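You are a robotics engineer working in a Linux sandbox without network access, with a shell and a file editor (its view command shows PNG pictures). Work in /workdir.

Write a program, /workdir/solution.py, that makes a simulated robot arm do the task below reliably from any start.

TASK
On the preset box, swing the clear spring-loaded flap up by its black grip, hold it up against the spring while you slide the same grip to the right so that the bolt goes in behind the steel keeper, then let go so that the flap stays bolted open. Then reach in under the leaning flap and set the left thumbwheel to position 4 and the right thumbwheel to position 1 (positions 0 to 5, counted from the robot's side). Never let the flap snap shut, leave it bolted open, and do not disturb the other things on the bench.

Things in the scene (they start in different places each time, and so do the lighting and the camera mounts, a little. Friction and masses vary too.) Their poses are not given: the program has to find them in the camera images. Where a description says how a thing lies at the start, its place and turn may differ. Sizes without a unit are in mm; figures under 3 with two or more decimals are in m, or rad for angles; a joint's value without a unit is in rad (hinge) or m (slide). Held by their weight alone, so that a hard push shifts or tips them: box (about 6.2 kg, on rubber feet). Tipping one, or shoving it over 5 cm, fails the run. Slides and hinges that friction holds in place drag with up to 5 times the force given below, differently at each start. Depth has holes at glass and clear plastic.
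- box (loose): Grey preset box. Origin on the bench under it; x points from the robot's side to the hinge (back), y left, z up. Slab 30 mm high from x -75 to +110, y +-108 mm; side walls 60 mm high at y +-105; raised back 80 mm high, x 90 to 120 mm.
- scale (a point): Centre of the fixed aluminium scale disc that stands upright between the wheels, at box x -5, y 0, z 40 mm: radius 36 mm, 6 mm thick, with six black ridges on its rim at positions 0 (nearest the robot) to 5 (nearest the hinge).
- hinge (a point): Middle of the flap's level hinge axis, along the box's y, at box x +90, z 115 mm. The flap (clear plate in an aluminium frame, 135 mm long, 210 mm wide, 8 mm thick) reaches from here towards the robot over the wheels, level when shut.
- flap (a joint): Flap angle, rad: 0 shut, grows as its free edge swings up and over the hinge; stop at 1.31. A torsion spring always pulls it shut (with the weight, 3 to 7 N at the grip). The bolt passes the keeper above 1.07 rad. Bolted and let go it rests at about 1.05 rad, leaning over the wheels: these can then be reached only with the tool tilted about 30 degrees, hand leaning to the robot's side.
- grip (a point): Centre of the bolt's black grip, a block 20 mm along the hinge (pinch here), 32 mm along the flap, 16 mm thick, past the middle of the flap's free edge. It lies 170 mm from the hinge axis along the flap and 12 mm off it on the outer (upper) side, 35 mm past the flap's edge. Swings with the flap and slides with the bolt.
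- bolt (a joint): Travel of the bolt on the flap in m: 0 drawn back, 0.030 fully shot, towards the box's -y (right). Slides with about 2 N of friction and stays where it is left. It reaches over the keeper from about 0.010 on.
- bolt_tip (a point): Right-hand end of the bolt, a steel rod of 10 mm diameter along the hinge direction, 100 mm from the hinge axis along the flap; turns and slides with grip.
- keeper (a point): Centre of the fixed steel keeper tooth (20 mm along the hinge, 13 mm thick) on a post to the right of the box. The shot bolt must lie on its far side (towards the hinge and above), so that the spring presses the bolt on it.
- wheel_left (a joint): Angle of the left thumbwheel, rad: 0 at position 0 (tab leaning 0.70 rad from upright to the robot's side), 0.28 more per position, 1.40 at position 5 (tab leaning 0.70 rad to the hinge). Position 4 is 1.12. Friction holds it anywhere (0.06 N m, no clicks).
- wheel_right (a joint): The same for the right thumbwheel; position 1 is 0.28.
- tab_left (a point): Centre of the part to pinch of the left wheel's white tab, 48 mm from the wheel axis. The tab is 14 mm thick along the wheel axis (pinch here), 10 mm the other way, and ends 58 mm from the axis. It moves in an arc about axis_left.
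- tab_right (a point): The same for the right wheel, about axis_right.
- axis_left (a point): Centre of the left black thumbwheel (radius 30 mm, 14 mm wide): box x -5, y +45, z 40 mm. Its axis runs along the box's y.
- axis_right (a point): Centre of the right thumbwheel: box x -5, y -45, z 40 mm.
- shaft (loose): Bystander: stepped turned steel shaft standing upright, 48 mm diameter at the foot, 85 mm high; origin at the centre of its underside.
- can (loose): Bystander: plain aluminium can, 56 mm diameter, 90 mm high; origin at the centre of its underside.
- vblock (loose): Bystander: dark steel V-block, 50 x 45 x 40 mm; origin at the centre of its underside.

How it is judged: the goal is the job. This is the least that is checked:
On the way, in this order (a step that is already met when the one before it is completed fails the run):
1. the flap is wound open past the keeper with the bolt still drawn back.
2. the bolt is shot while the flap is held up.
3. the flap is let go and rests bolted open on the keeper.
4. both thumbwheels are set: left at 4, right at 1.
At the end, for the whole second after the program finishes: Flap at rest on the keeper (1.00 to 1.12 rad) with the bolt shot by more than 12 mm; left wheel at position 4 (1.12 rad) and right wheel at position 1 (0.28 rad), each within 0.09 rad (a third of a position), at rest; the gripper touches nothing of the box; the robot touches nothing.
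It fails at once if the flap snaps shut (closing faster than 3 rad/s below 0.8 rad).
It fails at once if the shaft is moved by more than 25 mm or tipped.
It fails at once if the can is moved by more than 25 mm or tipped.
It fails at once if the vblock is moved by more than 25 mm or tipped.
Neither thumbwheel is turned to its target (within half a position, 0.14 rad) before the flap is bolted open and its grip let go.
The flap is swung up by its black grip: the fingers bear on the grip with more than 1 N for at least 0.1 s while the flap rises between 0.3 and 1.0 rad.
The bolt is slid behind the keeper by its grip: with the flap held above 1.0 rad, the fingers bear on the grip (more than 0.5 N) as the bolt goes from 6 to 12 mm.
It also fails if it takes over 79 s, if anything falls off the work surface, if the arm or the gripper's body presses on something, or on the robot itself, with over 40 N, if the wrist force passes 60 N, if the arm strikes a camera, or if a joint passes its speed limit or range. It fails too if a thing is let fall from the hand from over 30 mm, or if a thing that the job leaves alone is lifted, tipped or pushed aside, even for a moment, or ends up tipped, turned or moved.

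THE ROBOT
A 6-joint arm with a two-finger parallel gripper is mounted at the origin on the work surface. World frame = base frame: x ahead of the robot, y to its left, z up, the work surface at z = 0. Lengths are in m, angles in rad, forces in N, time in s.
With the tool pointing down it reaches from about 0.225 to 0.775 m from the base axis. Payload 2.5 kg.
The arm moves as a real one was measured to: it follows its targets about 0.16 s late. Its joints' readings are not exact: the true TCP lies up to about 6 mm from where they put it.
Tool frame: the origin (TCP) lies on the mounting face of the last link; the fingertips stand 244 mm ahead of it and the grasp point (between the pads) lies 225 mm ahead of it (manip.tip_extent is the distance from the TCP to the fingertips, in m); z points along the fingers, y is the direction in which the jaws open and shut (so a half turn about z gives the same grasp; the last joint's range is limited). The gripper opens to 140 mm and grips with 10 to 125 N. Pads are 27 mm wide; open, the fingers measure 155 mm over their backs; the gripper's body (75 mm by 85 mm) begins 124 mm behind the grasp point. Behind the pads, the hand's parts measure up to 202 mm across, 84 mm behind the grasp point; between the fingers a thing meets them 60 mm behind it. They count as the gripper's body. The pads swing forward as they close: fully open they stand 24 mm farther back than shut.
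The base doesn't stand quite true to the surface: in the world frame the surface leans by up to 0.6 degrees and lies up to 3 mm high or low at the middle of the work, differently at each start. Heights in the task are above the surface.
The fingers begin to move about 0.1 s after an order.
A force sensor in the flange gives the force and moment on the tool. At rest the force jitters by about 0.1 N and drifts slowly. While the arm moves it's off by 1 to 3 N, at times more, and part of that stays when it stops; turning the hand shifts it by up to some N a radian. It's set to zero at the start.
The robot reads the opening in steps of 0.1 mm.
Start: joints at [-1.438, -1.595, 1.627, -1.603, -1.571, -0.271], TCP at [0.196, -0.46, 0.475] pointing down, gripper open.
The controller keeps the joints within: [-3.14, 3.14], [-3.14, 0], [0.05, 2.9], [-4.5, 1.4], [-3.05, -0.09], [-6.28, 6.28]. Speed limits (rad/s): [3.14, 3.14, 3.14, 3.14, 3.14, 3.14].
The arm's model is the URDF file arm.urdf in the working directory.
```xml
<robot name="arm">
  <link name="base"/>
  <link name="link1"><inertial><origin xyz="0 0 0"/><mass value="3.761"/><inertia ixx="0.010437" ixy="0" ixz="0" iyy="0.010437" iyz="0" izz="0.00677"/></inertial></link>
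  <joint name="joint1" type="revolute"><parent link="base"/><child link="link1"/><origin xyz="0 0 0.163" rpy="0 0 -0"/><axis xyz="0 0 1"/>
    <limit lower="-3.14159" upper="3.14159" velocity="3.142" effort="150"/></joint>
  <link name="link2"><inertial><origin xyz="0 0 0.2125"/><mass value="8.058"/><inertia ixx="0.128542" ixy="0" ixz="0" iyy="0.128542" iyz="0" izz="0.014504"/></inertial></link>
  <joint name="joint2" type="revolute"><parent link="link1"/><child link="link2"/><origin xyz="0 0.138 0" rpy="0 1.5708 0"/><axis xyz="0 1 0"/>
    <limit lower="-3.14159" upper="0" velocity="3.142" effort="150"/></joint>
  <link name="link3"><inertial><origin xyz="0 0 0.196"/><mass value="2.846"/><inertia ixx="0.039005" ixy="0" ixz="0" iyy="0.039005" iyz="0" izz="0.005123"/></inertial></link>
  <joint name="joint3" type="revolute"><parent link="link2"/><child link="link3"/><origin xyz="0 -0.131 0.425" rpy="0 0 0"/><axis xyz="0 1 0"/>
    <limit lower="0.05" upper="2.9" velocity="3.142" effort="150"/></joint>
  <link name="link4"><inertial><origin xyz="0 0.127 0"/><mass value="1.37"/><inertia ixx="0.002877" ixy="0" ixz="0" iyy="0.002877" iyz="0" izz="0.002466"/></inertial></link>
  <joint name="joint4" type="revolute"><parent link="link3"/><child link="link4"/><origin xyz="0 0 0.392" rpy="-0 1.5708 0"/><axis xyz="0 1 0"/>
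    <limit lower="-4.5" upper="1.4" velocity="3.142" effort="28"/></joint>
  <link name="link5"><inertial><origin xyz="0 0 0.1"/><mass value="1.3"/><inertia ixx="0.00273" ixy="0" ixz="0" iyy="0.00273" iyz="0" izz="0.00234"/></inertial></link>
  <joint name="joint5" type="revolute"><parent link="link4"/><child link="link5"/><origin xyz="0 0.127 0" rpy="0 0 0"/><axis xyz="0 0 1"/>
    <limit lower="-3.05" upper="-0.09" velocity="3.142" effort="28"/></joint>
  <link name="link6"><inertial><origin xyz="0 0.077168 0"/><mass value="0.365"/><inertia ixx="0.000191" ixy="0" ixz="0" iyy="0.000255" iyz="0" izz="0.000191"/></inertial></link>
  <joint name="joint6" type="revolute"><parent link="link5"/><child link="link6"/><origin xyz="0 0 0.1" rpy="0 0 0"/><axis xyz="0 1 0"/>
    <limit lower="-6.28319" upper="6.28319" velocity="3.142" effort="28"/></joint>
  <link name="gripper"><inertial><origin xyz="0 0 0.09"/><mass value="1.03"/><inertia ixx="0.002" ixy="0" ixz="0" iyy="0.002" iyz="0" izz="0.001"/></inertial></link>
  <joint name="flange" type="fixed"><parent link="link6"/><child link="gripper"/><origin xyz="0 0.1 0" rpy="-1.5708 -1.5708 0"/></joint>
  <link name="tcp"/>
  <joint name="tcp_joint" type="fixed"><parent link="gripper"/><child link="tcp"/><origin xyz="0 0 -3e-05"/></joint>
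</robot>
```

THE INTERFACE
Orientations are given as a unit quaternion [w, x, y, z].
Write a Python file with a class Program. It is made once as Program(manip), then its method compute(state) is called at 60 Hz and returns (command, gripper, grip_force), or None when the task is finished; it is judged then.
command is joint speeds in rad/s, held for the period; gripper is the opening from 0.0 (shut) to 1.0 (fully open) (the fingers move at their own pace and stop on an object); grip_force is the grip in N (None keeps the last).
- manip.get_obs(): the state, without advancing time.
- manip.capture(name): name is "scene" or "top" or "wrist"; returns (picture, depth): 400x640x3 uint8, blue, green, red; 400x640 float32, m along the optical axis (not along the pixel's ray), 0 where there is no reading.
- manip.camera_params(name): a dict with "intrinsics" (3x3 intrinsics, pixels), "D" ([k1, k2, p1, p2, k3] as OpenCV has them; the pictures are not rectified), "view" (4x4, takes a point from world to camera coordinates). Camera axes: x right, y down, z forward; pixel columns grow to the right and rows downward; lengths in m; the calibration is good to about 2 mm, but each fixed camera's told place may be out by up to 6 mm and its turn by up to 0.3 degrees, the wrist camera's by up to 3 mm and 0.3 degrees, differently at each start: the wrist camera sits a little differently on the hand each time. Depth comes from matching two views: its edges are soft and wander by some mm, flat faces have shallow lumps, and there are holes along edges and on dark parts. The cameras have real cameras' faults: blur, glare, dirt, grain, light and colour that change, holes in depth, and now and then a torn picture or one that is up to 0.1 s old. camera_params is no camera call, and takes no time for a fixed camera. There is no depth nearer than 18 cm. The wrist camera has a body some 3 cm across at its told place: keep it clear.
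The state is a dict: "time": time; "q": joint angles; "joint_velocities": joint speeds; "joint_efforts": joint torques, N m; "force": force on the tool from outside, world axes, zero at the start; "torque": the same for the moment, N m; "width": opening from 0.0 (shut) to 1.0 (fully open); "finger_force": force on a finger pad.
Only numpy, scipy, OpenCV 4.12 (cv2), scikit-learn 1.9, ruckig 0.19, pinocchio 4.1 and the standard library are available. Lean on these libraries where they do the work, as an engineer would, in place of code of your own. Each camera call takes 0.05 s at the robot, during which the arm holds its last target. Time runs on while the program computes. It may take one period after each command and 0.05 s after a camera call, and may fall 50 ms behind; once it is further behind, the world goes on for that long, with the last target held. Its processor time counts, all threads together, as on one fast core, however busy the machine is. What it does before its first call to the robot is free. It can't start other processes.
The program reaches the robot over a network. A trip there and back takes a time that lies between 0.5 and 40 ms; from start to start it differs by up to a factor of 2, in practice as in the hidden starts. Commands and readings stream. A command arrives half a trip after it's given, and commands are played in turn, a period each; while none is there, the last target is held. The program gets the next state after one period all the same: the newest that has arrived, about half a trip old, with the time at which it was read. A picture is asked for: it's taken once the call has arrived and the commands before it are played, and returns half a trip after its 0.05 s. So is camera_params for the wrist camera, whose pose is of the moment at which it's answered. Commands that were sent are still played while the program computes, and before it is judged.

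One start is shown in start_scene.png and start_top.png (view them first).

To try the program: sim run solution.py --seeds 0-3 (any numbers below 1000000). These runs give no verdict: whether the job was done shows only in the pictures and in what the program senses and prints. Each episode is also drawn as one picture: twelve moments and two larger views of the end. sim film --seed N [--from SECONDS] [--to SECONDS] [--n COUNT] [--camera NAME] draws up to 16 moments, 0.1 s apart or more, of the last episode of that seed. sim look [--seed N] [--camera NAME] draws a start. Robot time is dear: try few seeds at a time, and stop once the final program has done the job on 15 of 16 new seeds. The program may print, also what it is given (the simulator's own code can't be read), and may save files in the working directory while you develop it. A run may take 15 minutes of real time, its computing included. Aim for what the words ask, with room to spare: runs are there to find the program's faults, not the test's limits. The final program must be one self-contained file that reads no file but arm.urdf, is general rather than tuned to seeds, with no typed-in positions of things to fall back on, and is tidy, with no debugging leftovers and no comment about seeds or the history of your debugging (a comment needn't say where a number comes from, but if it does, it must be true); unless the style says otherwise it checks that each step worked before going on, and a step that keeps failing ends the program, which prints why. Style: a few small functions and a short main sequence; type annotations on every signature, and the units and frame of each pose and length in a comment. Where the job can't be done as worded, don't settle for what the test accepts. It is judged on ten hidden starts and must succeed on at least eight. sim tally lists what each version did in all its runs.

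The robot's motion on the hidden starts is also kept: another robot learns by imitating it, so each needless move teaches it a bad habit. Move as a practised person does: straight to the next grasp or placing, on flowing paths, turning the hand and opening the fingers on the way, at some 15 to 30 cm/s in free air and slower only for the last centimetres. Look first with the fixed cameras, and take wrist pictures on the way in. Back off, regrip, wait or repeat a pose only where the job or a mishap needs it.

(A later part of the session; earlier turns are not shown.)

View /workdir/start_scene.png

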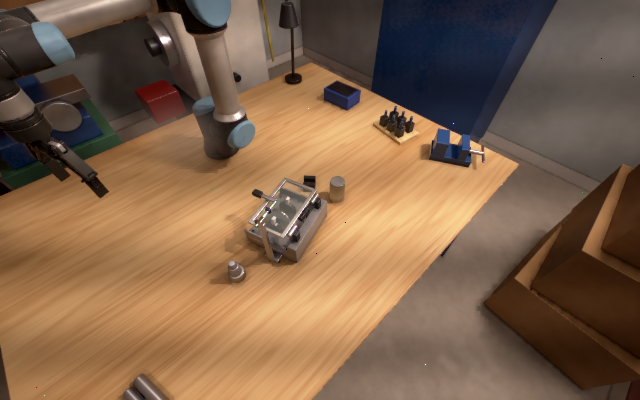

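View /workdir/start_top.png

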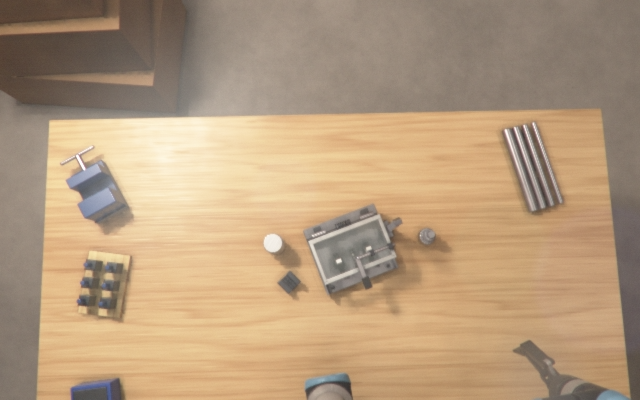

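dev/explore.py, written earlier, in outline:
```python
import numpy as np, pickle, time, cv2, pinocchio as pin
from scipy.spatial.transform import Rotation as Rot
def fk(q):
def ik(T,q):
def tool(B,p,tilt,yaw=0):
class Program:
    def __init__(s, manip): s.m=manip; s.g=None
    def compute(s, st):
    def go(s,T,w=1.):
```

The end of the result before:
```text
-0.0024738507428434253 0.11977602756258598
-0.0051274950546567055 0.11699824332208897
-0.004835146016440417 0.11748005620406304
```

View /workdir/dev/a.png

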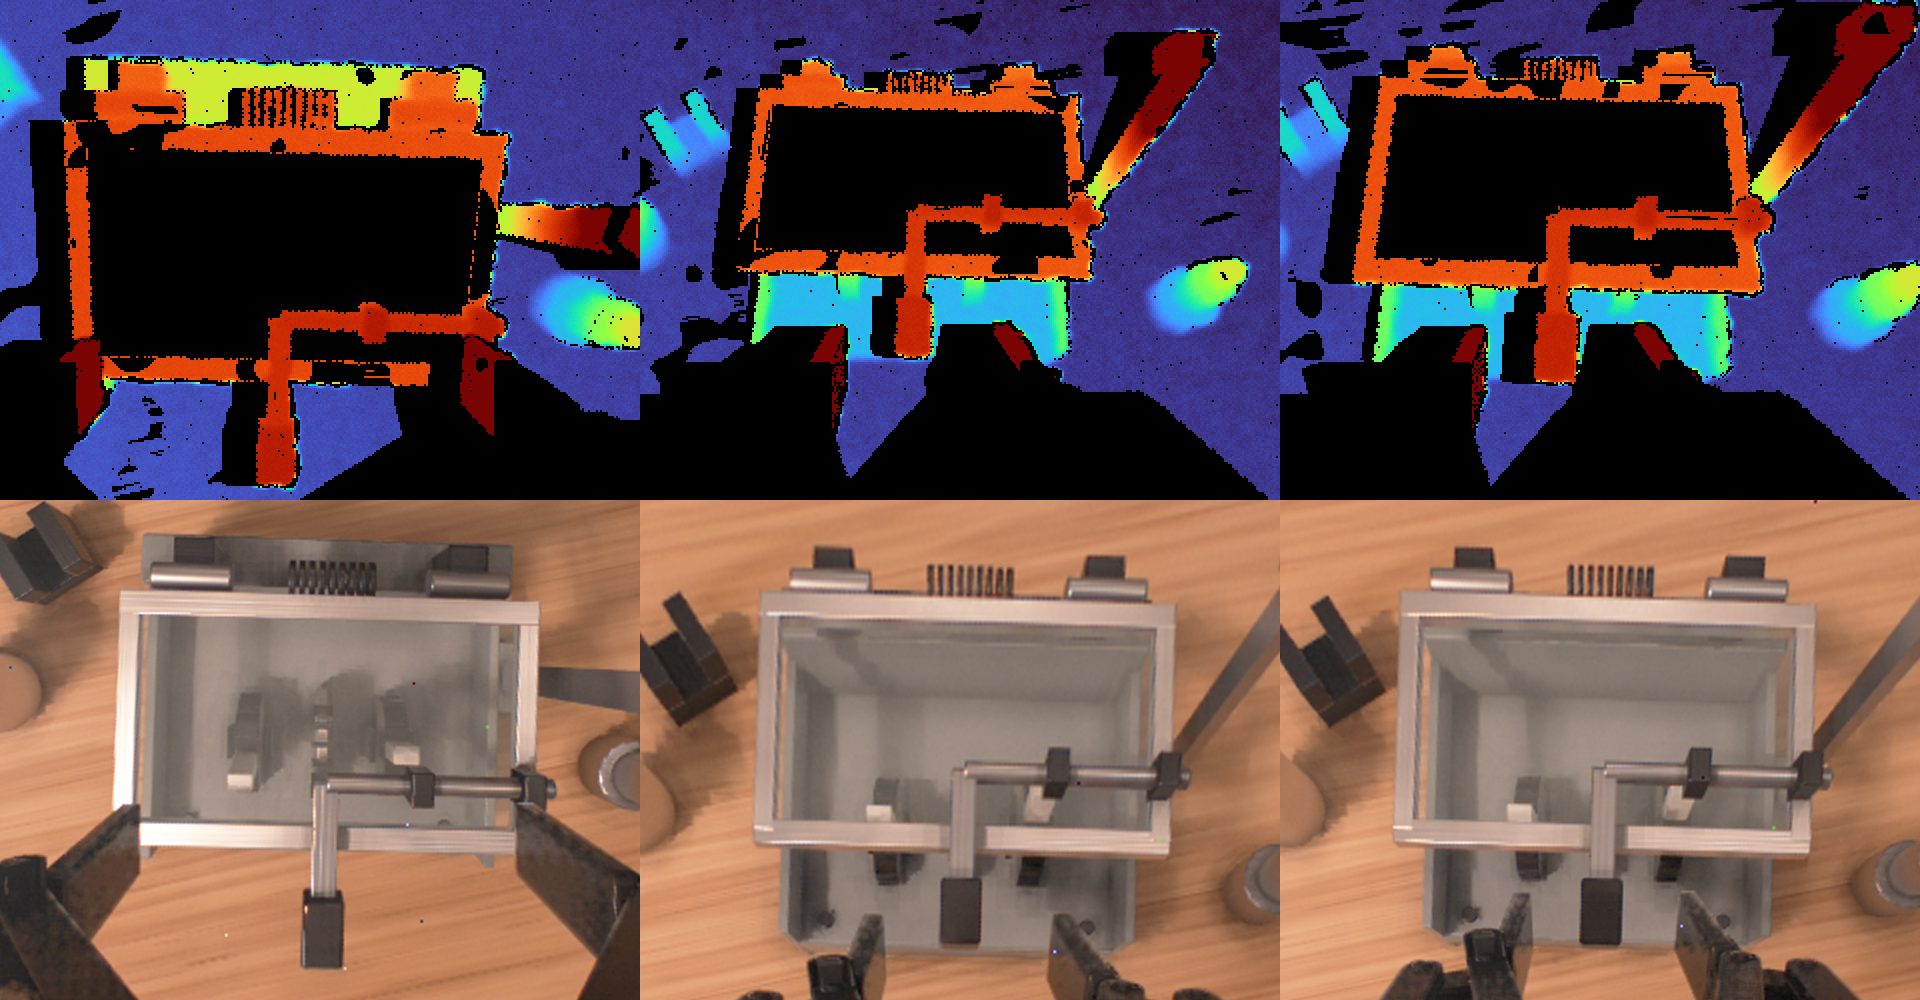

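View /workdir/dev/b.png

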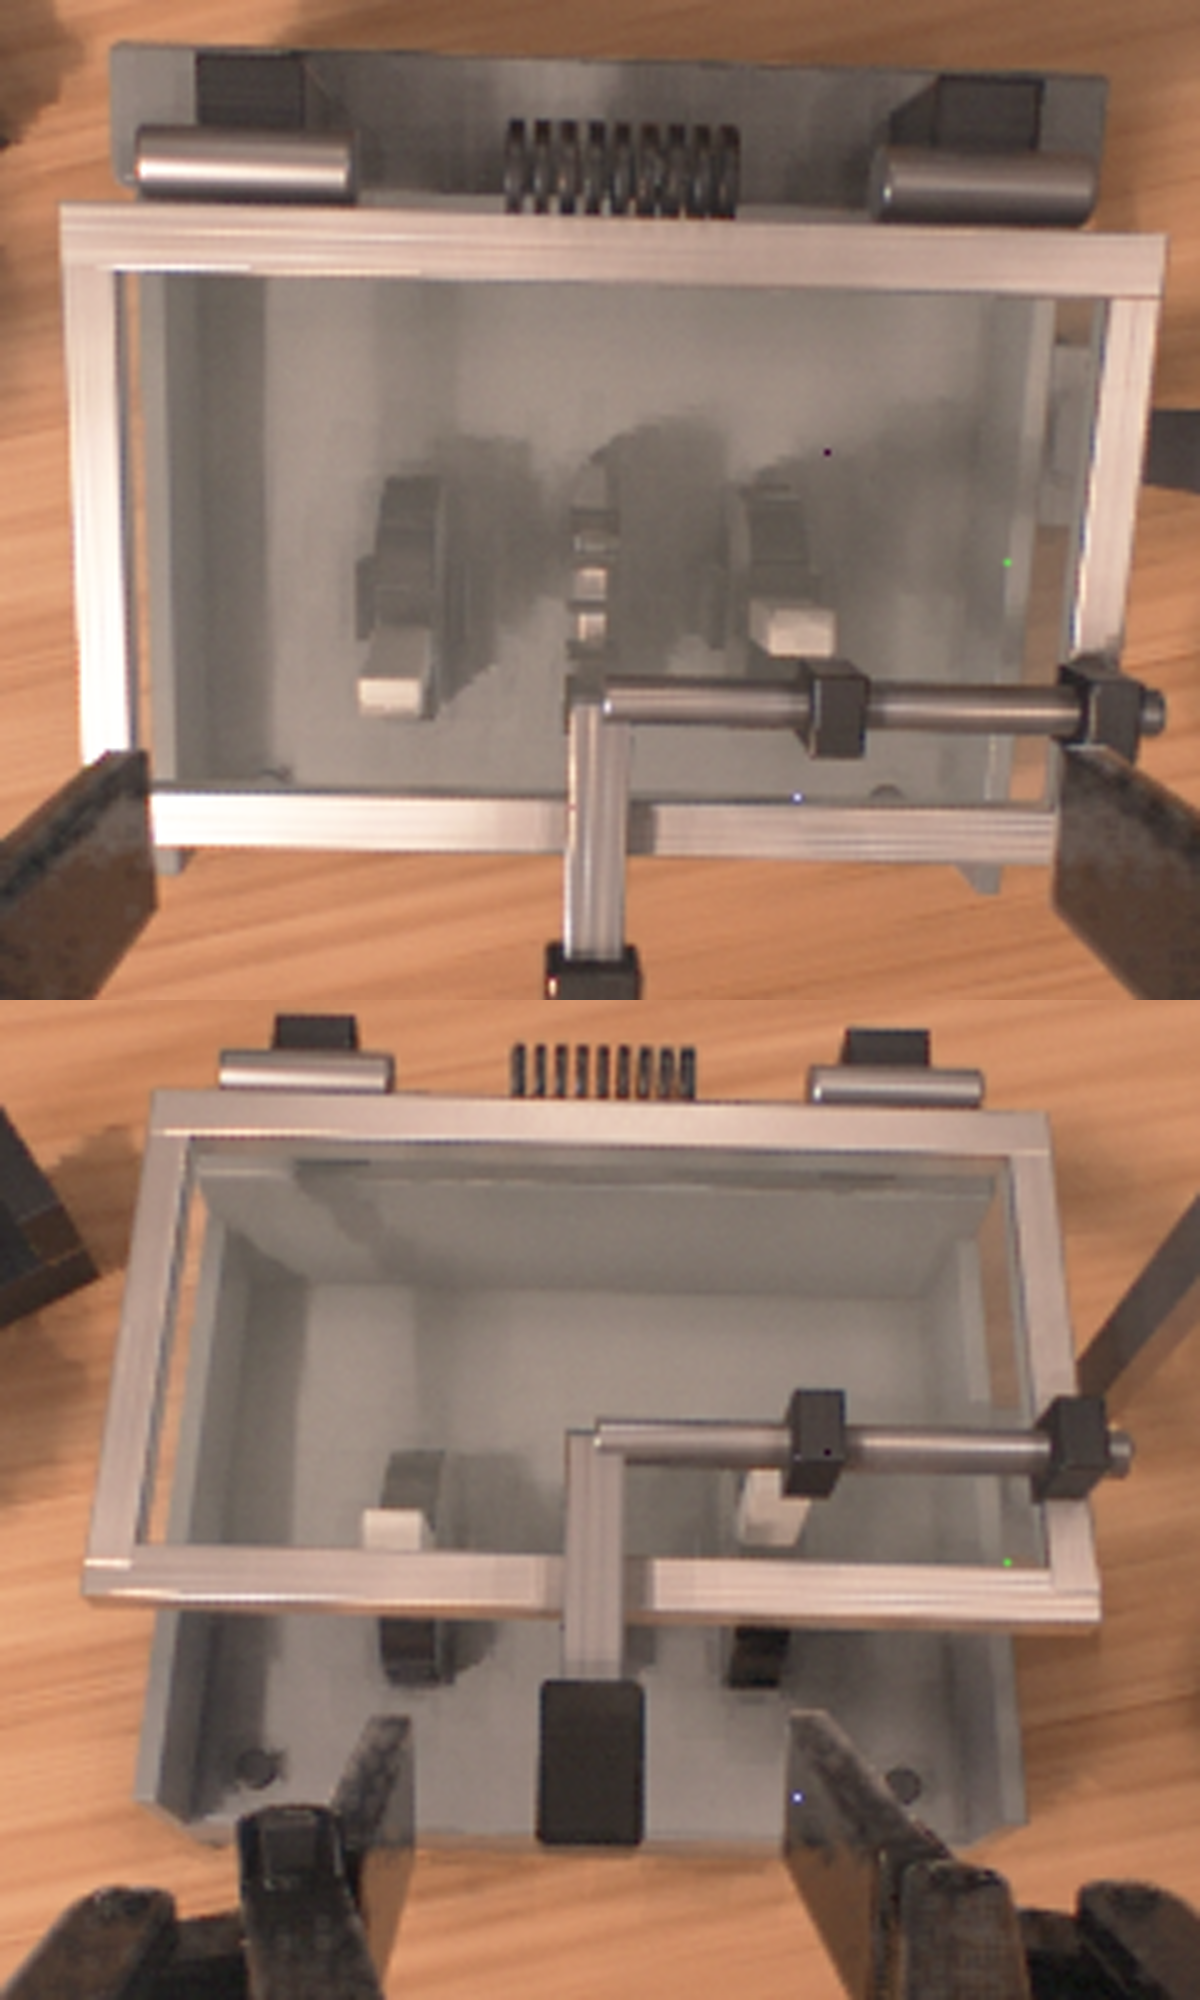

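```bash
cd /workdir; cat > dev/reach2.py <<'E'
import sys;sys.path.insert(0,'dev')
from explore import *
np.set_printoptions(precision=3,suppress=True,linewidth=200)
def mk(x,y,a):
    B=np.eye(4);B[:3,:3]=Rot.from_euler('z',a).as_matrix();B[:2,3]=x,y;return B
caps={1:[((0,0,-.1),(0,0,.02),.06)],2:[((0,-.1,0),(0,.02,0),.06),((0,0,0),(0,0,.4),.05)],4:[((0,-.02,0),(0,.12,0),.04)],5:[((0,0,-.01),(0,0,.11),.04),((0,-.02,.1),(0,.06,.1),.04)],6:[((0,.06,0),(0,.2,0),.04)]}
def clear(q):
    fk(q);o=[]
    def pts(j,c): 
        P=np.linspace(c[0],c[1],30);return P@D.oMi[j].rotation.T+D.oMi[j].translation
    for j in (4,5,6):
        o.append(min(np.linalg.norm(pts(j,a)[:,None]-pts(k,b)[None],axis=2).min()-a[2]-b[2] for a in caps[j] for k in (1,2) for b in caps[k]))
    return np.array(o)
if __name__=='__main__':
  B,o=pickle.load(open('dev/ex.pkl','rb'));print([x[2]['time'] for x in o])
  q4=o[3][2]['q'];q5=ik(tool(B,[-.14,0,.19],.8),q4);q6=ik(tool(B,[-.125,0,.155],.95),q5)
  t0=o[3][2]['time']+.15+np.abs(q5-q4).max()*1.6+.667+.15;print(t0)
  for t in np.arange(0,1.01,.1):
    q=q5+(q6-q5)*(10*t**3-15*t**4+6*t**5);print(round(t0+t+.16,2),q,clear(q))
  for b in [(.48,0,0),(.5,0,0),(.5,.05,.2),(.5,0,-.2),(.52,0,0)]:
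    B=mk(*b);print(b)
    for nm,p,ts in [('grip',[-.08,0,.127],(.4,.52,.6)),('tabL',[-.04,.045,.085],(.52,.6,.7)),('tabR',[-.04,-.045,.085],(.52,.6,.7))]:
        print('  ',nm,*['%.2f: %.2f %.3f |'%(t,q[2],clear(q).min()) for t in ts for q in [ik(tool(B,p,t),q5)]])
E
python dev/reach2.py
```

```text
[2.425, 4.1583, 7.4083, 12.45, 15.0833, 16.8167, 18.55, 20.2833]
15.454231097433116
15.61 [-0.551 -2.584  2.689 -2.445 -1.324 -0.247] [0.066 0.072 0.149]
15.71 [-0.552 -2.583  2.691 -2.448 -1.324 -0.247] [0.066 0.071 0.149]
15.81 [-0.555 -2.582  2.701 -2.467 -1.319 -0.247] [0.062 0.067 0.146]
15.91 [-0.562 -2.578  2.723 -2.508 -1.31  -0.248] [0.053 0.059 0.141]
16.01 [-0.573 -2.573  2.756 -2.567 -1.296 -0.248] [0.04  0.048 0.133]
16.11 [-0.585 -2.567  2.795 -2.637 -1.281 -0.249] [0.025 0.033 0.123]
16.21 [-0.597 -2.56   2.834 -2.708 -1.265 -0.25 ] [0.01  0.019 0.111]
16.31 [-0.608 -2.555  2.866 -2.767 -1.251 -0.25 ] [-0.003  0.007  0.101]
16.41 [-0.615 -2.551  2.889 -2.808 -1.242 -0.251] [-0.012 -0.002  0.094]
16.51 [-0.618 -2.55   2.899 -2.827 -1.238 -0.251] [-0.016 -0.006  0.091]
16.61 [-0.619 -2.549  2.901 -2.83  -1.237 -0.251] [-0.016 -0.006  0.09 ]
(0.48, 0, 0)
   grip 0.40: 2.47 0.144 | 0.52: 2.58 0.110 | 0.60: 2.65 0.084 |
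   tabL 0.52: 2.59 0.105 | 0.60: 2.67 0.079 | 0.70: 2.76 0.045 |
   tabR 0.52: 2.59 0.107 | 0.60: 2.66 0.082 | 0.70: 2.75 0.046 |
(0.5, 0, 0)
   grip 0.40: 2.44 0.154 | 0.52: 2.55 0.119 | 0.60: 2.62 0.095 |
   tabL 0.52: 2.55 0.119 | 0.60: 2.62 0.094 | 0.70: 2.72 0.063 |
   tabR 0.52: 2.55 0.120 | 0.60: 2.62 0.095 | 0.70: 2.71 0.063 |
(0.5, 0.05, 0.2)
   grip 0.40: 2.43 0.157 | 0.52: 2.53 0.124 | 0.60: 2.60 0.101 |
   tabL 0.52: 2.56 0.117 | 0.60: 2.63 0.092 | 0.70: 2.72 0.059 |
   tabR 0.52: 2.52 0.129 | 0.60: 2.59 0.106 | 0.70: 2.68 0.075 |
(0.5, 0, -0.2)
   grip 0.40: 2.43 0.156 | 0.52: 2.54 0.122 | 0.60: 2.61 0.098 |
   tabL 0.52: 2.50 0.134 | 0.60: 2.57 0.112 | 0.70: 2.65 0.086 |
   tabR 0.52: 2.57 0.113 | 0.60: 2.64 0.088 | 0.70: 2.73 0.056 |
(0.52, 0, 0)
   grip 0.40: 2.40 0.164 | 0.52: 2.51 0.130 | 0.60: 2.59 0.106 |
   tabL 0.52: 2.51 0.133 | 0.60: 2.58 0.110 | 0.70: 2.67 0.080 |
   tabR 0.52: 2.50 0.134 | 0.60: 2.58 0.110 | 0.70: 2.67 0.079 |
```

```bash
cd /workdir; cat > solution.py <<'E'
"""Bolt the preset box's flap open, then set its two thumbwheels."""
from __future__ import annotations

from dataclasses import dataclass
from pathlib import Path
from typing import Any, Callable, Generator

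import cv2
import numpy as np
import pinocchio as pin
from ruckig import InputParameter, Ruckig, Trajectory
from scipy.interpolate import BSpline

Array = np.ndarray
Command = tuple[Array, float, float]
Steps = Generator[Command, None, Any]
DT = 1 / 60

HINGE = np.array([0.090, 0.0, 0.115])
BODY = np.array([
    [-75, 110, -108, 108, 0, 30],
    [-75, 90, 102, 108, 30, 60],
    [-75, 90, -108, -102, 30, 60],
    [90, 120, -108, 108, 0, 80],
]) / 1000
SHUT_FLAP = np.array([
    [-45, -33, -105, 105, 111, 119],
    [66, 78, -105, 105, 111, 119],
    [-45, 78, 95, 105, 111, 119],
    [-45, 78, -105, -95, 111, 119],
    [-64, -10, -6, 6, 121, 131],
    [-15, -5, -110, 0, 121, 131],
    [-96, -64, -10, 10, 119, 135],
]) / 1000
SHUT_BOX = np.vstack([BODY, SHUT_FLAP])
TILT = 0.62
HAND = np.array([[np.cos(TILT), 0, np.sin(TILT)], [0, -1, 0], [np.sin(TILT), 0, -np.cos(TILT)]])
BACK = -HAND[:, 2]
LEFT = np.array([0.0, 1.0, 0.0])
GRASP_DEPTH = 0.225
STROKE = 0.140


class Failure(Exception):
    pass


def on_flap(angle: float, along: float = 0.170, out: float = 0.012, y: float = 0.0) -> Array:
    c, s = np.cos(angle), np.sin(angle)
    return HINGE + np.array([out * s - along * c, y, along * s + out * c])


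def moved(pose: pin.SE3, points: Array) -> Array:
    return points @ pose.rotation.T + pose.translation


@dataclass
class Shot:
    picture: Array
    depth: Array
    intrinsics: Array
    camera: pin.SE3

    def cloud(self, step: int, holes_at: float | None = None) -> Array:
        v, u = np.mgrid[0:self.depth.shape[0]:step, 0:self.depth.shape[1]:step].reshape(2, -1)
        rays = np.c_[u, v, np.ones(len(u))] @ np.linalg.inv(self.intrinsics).T
        return moved(self.camera, (rays * self.depth[v, u, None])[self.depth[v, u] > 0])


def surface_offsets(points: Array, blocks: Array) -> tuple[Array, Array]:
    centre, half = (blocks[:, 1::2] + blocks[:, ::2]) / 2, (blocks[:, 1::2] - blocks[:, ::2]) / 2
    rel = points[:, None] - centre
    gap = np.abs(rel) - half
    dist = np.linalg.norm(np.maximum(gap, 0), axis=2) + np.minimum(gap.max(axis=2), 0)
    pick = np.arange(len(points)), dist.argmin(axis=1)
    gap, dist = gap[pick], dist[pick]
    normal = np.where(dist[:, None] > 0, np.maximum(gap, 0), gap == gap.max(axis=1, keepdims=True)) * np.sign(rel[pick])
    return dist, normal / (np.linalg.norm(normal, axis=1, keepdims=True) + 1e-12)


def fit_depth(cloud: Array, box: pin.SE3, blocks: Array, gates: Array) -> tuple[pin.SE3, float]:
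    local = moved(box.inverse(), cloud)
    cloud = cloud[(np.abs(local[:, :2]) < 0.135).all(axis=1) & (local[:, 2] > 0.015) & (local[:, 2] < 0.15)]
    cloud = cloud[::max(1, len(cloud) // 1200)]
    for gate in gates:
        local = moved(box.inverse(), cloud)
        dist, normal = surface_offsets(local, blocks)
        weight = np.maximum(1 - (dist / gate) ** 2, 0) ** 2
        rows = np.c_[normal, np.cross(local, normal)]
        lhs = rows.T @ (rows * weight[:, None]) + np.diag([0.1, 0.1, 0.1, 5, 5, 0.001])
        rhs = rows.T @ (weight * dist)
        rhs[3:5] -= 5 * np.array([box.rotation[2, 1], -box.rotation[2, 0]])
        box = box * pin.exp6(np.linalg.solve(lhs, rhs))
    return box, float(np.mean(np.abs(dist) < 0.004))


def find_box(shot: Shot) -> tuple[pin.SE3, float]:
    cell, reach, radius = 0.006, 0.9, 27
    levels = [0.015, 0.07, 0.16]
    cloud = shot.cloud(1)
    index = np.round((cloud[:, :2] + [0, reach]) / cell).astype(int)
    size = (int(reach / cell), int(2 * reach / cell))
    keep = ((index >= 0) & (index < size)).all(axis=1)
    seen = np.full(size, -1)
    np.maximum.at(seen, tuple(index[keep].T), np.digitize(cloud[keep, 2], levels))
    layers = np.dstack([seen == k for k in range(3)]).astype(np.float32)
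    x, y = np.mgrid[-radius:radius + 1, -radius:radius + 1] * cell
    height = np.zeros_like(x)
    for x0, x1, y0, y1, _, z1 in SHUT_BOX:
        height[(x > x0 - .003) & (x < x1 + .003) & (y > y0 - .003) & (y < y1 + .003)] = z1
    template = np.dstack([np.digitize(height, levels) == k for k in range(3)]).astype(np.float32) * 2 - 1
    template[(x > -0.03) & (x < 0.063) & (np.abs(y) < 0.092)] = -1
    template[(np.abs(x - 0.02) > 0.125) | (np.abs(y) > 0.13)] = 0
    best = (-np.inf, 0.0, (0, 0))
    for yaw in np.arange(-75, 76, 5.0):
        turned = cv2.warpAffine(template, cv2.getRotationMatrix2D((radius, radius), yaw, 1), x.shape)
        _, score, _, at = cv2.minMaxLoc(cv2.matchTemplate(layers, turned, cv2.TM_CCORR))
        best = max(best, (score, yaw, at))
    _, yaw, (col, row) = best
    box = pin.SE3(pin.rpy.rpyToMatrix(0, 0, np.radians(yaw)), np.array([(row + radius) * cell, (col + radius) * cell - reach, 0]))
    return fit_depth(cloud, box, SHUT_BOX, np.geomspace(0.015, 0.008, 8))


def curve(*controls: Array) -> Callable[[float], Array]:
    degree = min(3, len(controls) - 1)
    knots = np.r_[np.zeros(degree), np.linspace(0, 1, len(controls) - degree + 1), np.ones(degree)]
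    return BSpline(knots, np.array(controls), degree)


def timing(length: float, speed: float, tail: float = 0.0, tail_speed: float = 0.0) -> Array:
    legs = [(length - tail, speed, tail_speed), (length, tail_speed, 0.0)] if tail else [(length, speed, 0.0)]
    goal, out = InputParameter(1), []
    goal.max_acceleration, goal.max_jerk = [0.7], [5.0]
    goal.current_position, goal.current_velocity = [0.0], [0.0]
    late = 0.0
    for end, top, final in legs:
        goal.target_position, goal.target_velocity, goal.max_velocity = [end], [final], [top]
        leg = Trajectory(1)
        Ruckig(1).calculate(goal, leg)
        times = np.arange(DT - late, leg.duration, DT)
        out += [leg.at_time(t)[0][0] for t in times]
        late = leg.duration - times[-1]
        goal.current_position, goal.current_velocity = [end], [final]
    return np.array(out + [length])


class Program:
    def __init__(self, manip: Any) -> None:
        self.manip = manip
        self.model = pin.buildModelFromUrdf(str(Path(__file__).with_name("arm.urdf")))
        self.data = self.model.createData()
        self.tcp = self.model.getFrameId("tcp")
        self.steps = self.run()
        self.opening, self.squeeze = 0.14, 20.0
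        self.give = np.zeros(3)
        self.tag = ''

    def compute(self, state: dict) -> Command | None:
        self.state = state
        try:
            return next(self.steps, None)
        except Failure as failure:
            print("Stopped:", failure)
            return None

    def flange(self, q: Array) -> pin.SE3:
        return pin.SE3(self.model_fk(q))

    def model_fk(self, q):
        pin.framesForwardKinematics(self.model, self.data, q)
        return self.data.oMf[self.tcp]

    def step(self) -> Command:
        for _ in range(1):
            self.glide = pin.SE3.Interpolate(self.glide, self.seen, 0.2)
            self.box = pin.SE3.Interpolate(self.box, self.glide, 0.2)
        goal = self.box * pin.SE3(self.turn, self.point + self.give - GRASP_DEPTH * self.turn[:, 2])
        q = self.q.copy()
        for _ in range(2):
            error = pin.log6(self.flange(q).actInv(goal)).vector
            q += np.linalg.solve(pin.computeFrameJacobian(self.model, self.data, q, self.tcp), error)
        speeds = np.clip((q - self.q) / DT, -2, 2)
        self.q = self.q + speeds * DT
        return speeds, self.opening / STROKE, self.squeeze

    def force(self):
        return self.box.rotation.T @ self.state["force"] - self.tare

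    def wait(self, seconds):
        for _ in range(round(seconds / DT)):
            yield self.step()

    def follow(self, path, speed, tail=0.0, tail_speed=0.0, look=None):
        u = np.linspace(0, 1, 100)
        run = np.r_[0, np.cumsum(np.linalg.norm(np.diff([path(t) for t in u], axis=0), axis=1))]
        start, spin = self.turn, pin.log3(self.turn.T @ HAND)
        for s in timing(run[-1], speed, tail, tail_speed):
            self.point = path(np.interp(s, run, u))
            share = min(1, s / (run[-1] - tail))
            self.turn = start @ pin.exp3(spin * share * share * (3 - 2 * share))
            yield self.step()
            if look and run[-1] - s < look[0]:
                look[1]()
                look = None

    def wrist(self):
        before = self.state
        picture, depth = self.manip.capture("wrist")
        after = self.manip.get_obs()
        self.ba = before, after
        return Shot(picture, depth, self.wrist_k, self.flange(after["q"] - 0.025 * after["joint_velocities"]) * self.mount)

    def look_shut(self):
        box, share = fit_depth(self.wrist().cloud(2), self.seen, SHUT_BOX, np.geomspace(0.02, 0.004, 12))
        print("wrist", (self.seen.inverse() * box).translation * 1000, pin.rpy.matrixToRpy(box.rotation), share)
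        self.seen = box

    def run(self) -> Steps:
        self.q = self.state["q"].copy()
        params = self.manip.camera_params("wrist")
        self.wrist_k = params["intrinsics"]
        self.mount = self.flange(self.q).inverse() * pin.SE3(np.linalg.inv(params["view"]))
        params = self.manip.camera_params("top")
        box, share = find_box(Shot(*self.manip.capture("top"), params["intrinsics"], pin.SE3(np.linalg.inv(params["view"]))))
        print("top", box.translation, pin.rpy.matrixToRpy(box.rotation), share)
        self.box = self.glide = self.seen = box
        hand = box.inverse() * self.flange(self.q)
        self.turn, self.point = hand.rotation.copy(), hand.translation + GRASP_DEPTH * hand.rotation[:, 2]
        self.tare = np.zeros(3)
        grip = on_flap(0)
        self.opening = 0.05
        self.tag = 'approach'
        yield from self.follow(curve(self.point, grip + 0.16 * BACK, grip + 0.09 * BACK, grip), 0.3, 0.08, 0.09, (0.055, self.look_shut))
        self.tag = 'settle'
        yield from self.wait(0.4)
        self.look_shut()
        yield from self.wait(0.4)
        self.tag = 'close'
        self.opening = 0.0
        yield from self.wait(1.0)
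        self.look_shut()
        self.tag = 'swing'
        yield from self.follow(lambda u: on_flap(1.17 * u), 0.15)
        self.tag = 'w'
        yield from self.wait(0.4)
        self.wrist()
        self.tag = 'slide'
        yield from self.follow(curve(self.point, self.point - 0.029 * LEFT), 0.06)
        self.tag = 'w'
        yield from self.wait(0.4)
        self.tag = 'lower'
        yield from self.follow(lambda u: on_flap(1.17 - 0.14 * u, y=-0.029), 0.02)
        self.tag = 'w'
        yield from self.wait(0.4)
        self.wrist()
        self.opening = 0.045
        self.tag = 'open'
        yield from self.wait(0.8)
        self.wrist()
        self.tag = 'in'
        top = np.array([-0.005, 0.045, 0.09])
        yield from self.follow(curve(self.point, on_flap(1.05, 0.175, -0.07, -0.029), top + 0.12 * BACK, top + 0.06 * BACK), 0.2)
        yield from self.wait(0.5)
        self.wrist()
        yield from self.follow(curve(self.point, top + 0.035 * BACK), 0.1)
        yield from self.wait(0.5)
        self.wrist()
        yield from self.follow(curve(self.point, self.point - 0.09 * LEFT), 0.1)
        yield from self.wait(0.5)
        self.wrist()
E
cat > dev/t_top.py <<'E'
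import sys;sys.path.insert(0,'.')
import glob,pickle,time
from solution import *
np.set_printoptions(precision=4,suppress=True)
def overlay(sh,box,blocks,scale=3,crop=None):
    im=cv2.resize(sh.picture,None,fx=scale,fy=scale,interpolation=cv2.INTER_CUBIC)
    T=sh.camera.inverse()*box
    for b in blocks:
        C=np.array([[b[i],b[2+j],b[4+k]] for i in (0,1) for j in (0,1) for k in (0,1)]);P=moved(T,C)@sh.intrinsics.T;P=(P[:,:2]/P[:,2:]+.5)*scale-.5
        for i in range(8):
            for m in (1,2,4):
                if not i&m and ((i|m)&1): cv2.line(im,tuple((P[i]*16).astype(int)),tuple((P[i|m]*16).astype(int)),(0,255,0),1,cv2.LINE_AA,4)
    return im
if __name__=='__main__':
  for f in sorted(glob.glob('dev/p_*.pkl')):
    d=pickle.load(open(f,'rb'));p=d['top_p']
    for k in (0,1):
        t=time.process_time();b,s=find_box(Shot(*d['top'][k],p['intrinsics'],pin.SE3(np.linalg.inv(p['view']))));print(b.translation,pin.rpy.matrixToRpy(b.rotation),s,time.process_time()-t)
  B,o=pickle.load(open('dev/ex.pkl','rb'));I=[]
  for (im,dp),p,st in o:
    sh=Shot(im,dp,p['intrinsics'],pin.SE3(np.linalg.inv(p['view'])));t=time.process_time()
    b,s=fit_depth(sh.cloud(2),pin.SE3(B),SHUT_BOX,np.geomspace(.02,.004,12));print(moved(b,on_flap(0)),pin.rpy.matrixToRpy(b.rotation),s,time.process_time()-t)
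    I.append(overlay(sh,b,SHUT_BOX,4)[280:1200,800:1760])
  cv2.imwrite('dev/a.png',np.vstack([np.hstack([I[0],I[1]]),np.hstack([I[3],I[5]])]))
E
OMP_NUM_THREADS=1 OPENBLAS_NUM_THREADS=1 python dev/t_top.py
```

View /workdir/dev/a.png

```text
[0.5299 0.0149 0.0019] [0.0011 0.0007 0.2826] 0.46624472573839665 0.20881459000000002
[0.5304 0.012  0.0024] [-0.0004  0.0009  0.2946] 0.4613733905579399 0.17664216600000004
[ 0.5475  0.0556 -0.0038] [0.0017 0.0005 0.5661] 0.47293447293447294 0.17525049400000003
[ 0.5477  0.0545 -0.004 ] [0.0013 0.0001 0.5767] 0.4918639053254438 0.16967947000000017
[ 0.5289 -0.0092  0.0071] [ 0.0009 -0.0002 -0.2598] 0.4631979695431472 0.17766245700000005
[ 0.5286 -0.0113  0.0056] [-0.0005  0.     -0.268 ] 0.43990237949969496 0.17082801199999986
[ 0.5877 -0.0037  0.0022] [-0.0027  0.0014 -0.5812] 0.5054495912806539 0.17417692399999996
[ 0.5863 -0.005   0.0024] [-0.0023  0.0004 -0.5535] 0.49105367793240556 0.1747093449999999
[0.5244 0.1185 0.0011] [-0.0006 -0.0012  0.235 ] 0.46459537572254334 0.172033592
[0.5239 0.1213 0.    ] [-0.0002 -0.001   0.2101] 0.45821917808219176 0.16866117000000003
[ 0.5377  0.0025 -0.0021] [-0.0017  0.0001 -0.2998] 0.43671766342141866 0.17321001299999983
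[ 0.5413  0.0067 -0.002 ] [-0.0007  0.0002 -0.3112] 0.45665961945031713 0.1707019409999999
[0.4405 0.0033 0.1246] [ 0.0031  0.0004 -0.2283] 0.8233151183970856 0.029120733000000065
[0.4427 0.0021 0.1274] [ 0.003   0.0026 -0.2409] 0.7124223602484472 0.02125720600000003
[0.4423 0.0046 0.1274] [ 0.0039 -0.0008 -0.2351] 0.8274777136864184 0.02443283900000015
[ 0.441  -0.0005  0.1268] [ 0.0003  0.0003 -0.2331] 0.8372623574144487 0.018638244999999998
[0.4411 0.0032 0.1243] [ 0.0022 -0.0006 -0.2374] 0.798406374501992 0.017994223999999726
[0.4409 0.0026 0.1249] [ 0.0023 -0.0002 -0.2312] 0.7955584585238407 0.022701547999999683
[0.441  0.0025 0.1248] [ 0.0029 -0.0001 -0.2376] 0.8145896656534954 0.023371197999999982
[0.4411 0.0027 0.1246] [ 0.0025 -0.0006 -0.2359] 0.7911646586345381 0.020539015999999855
```

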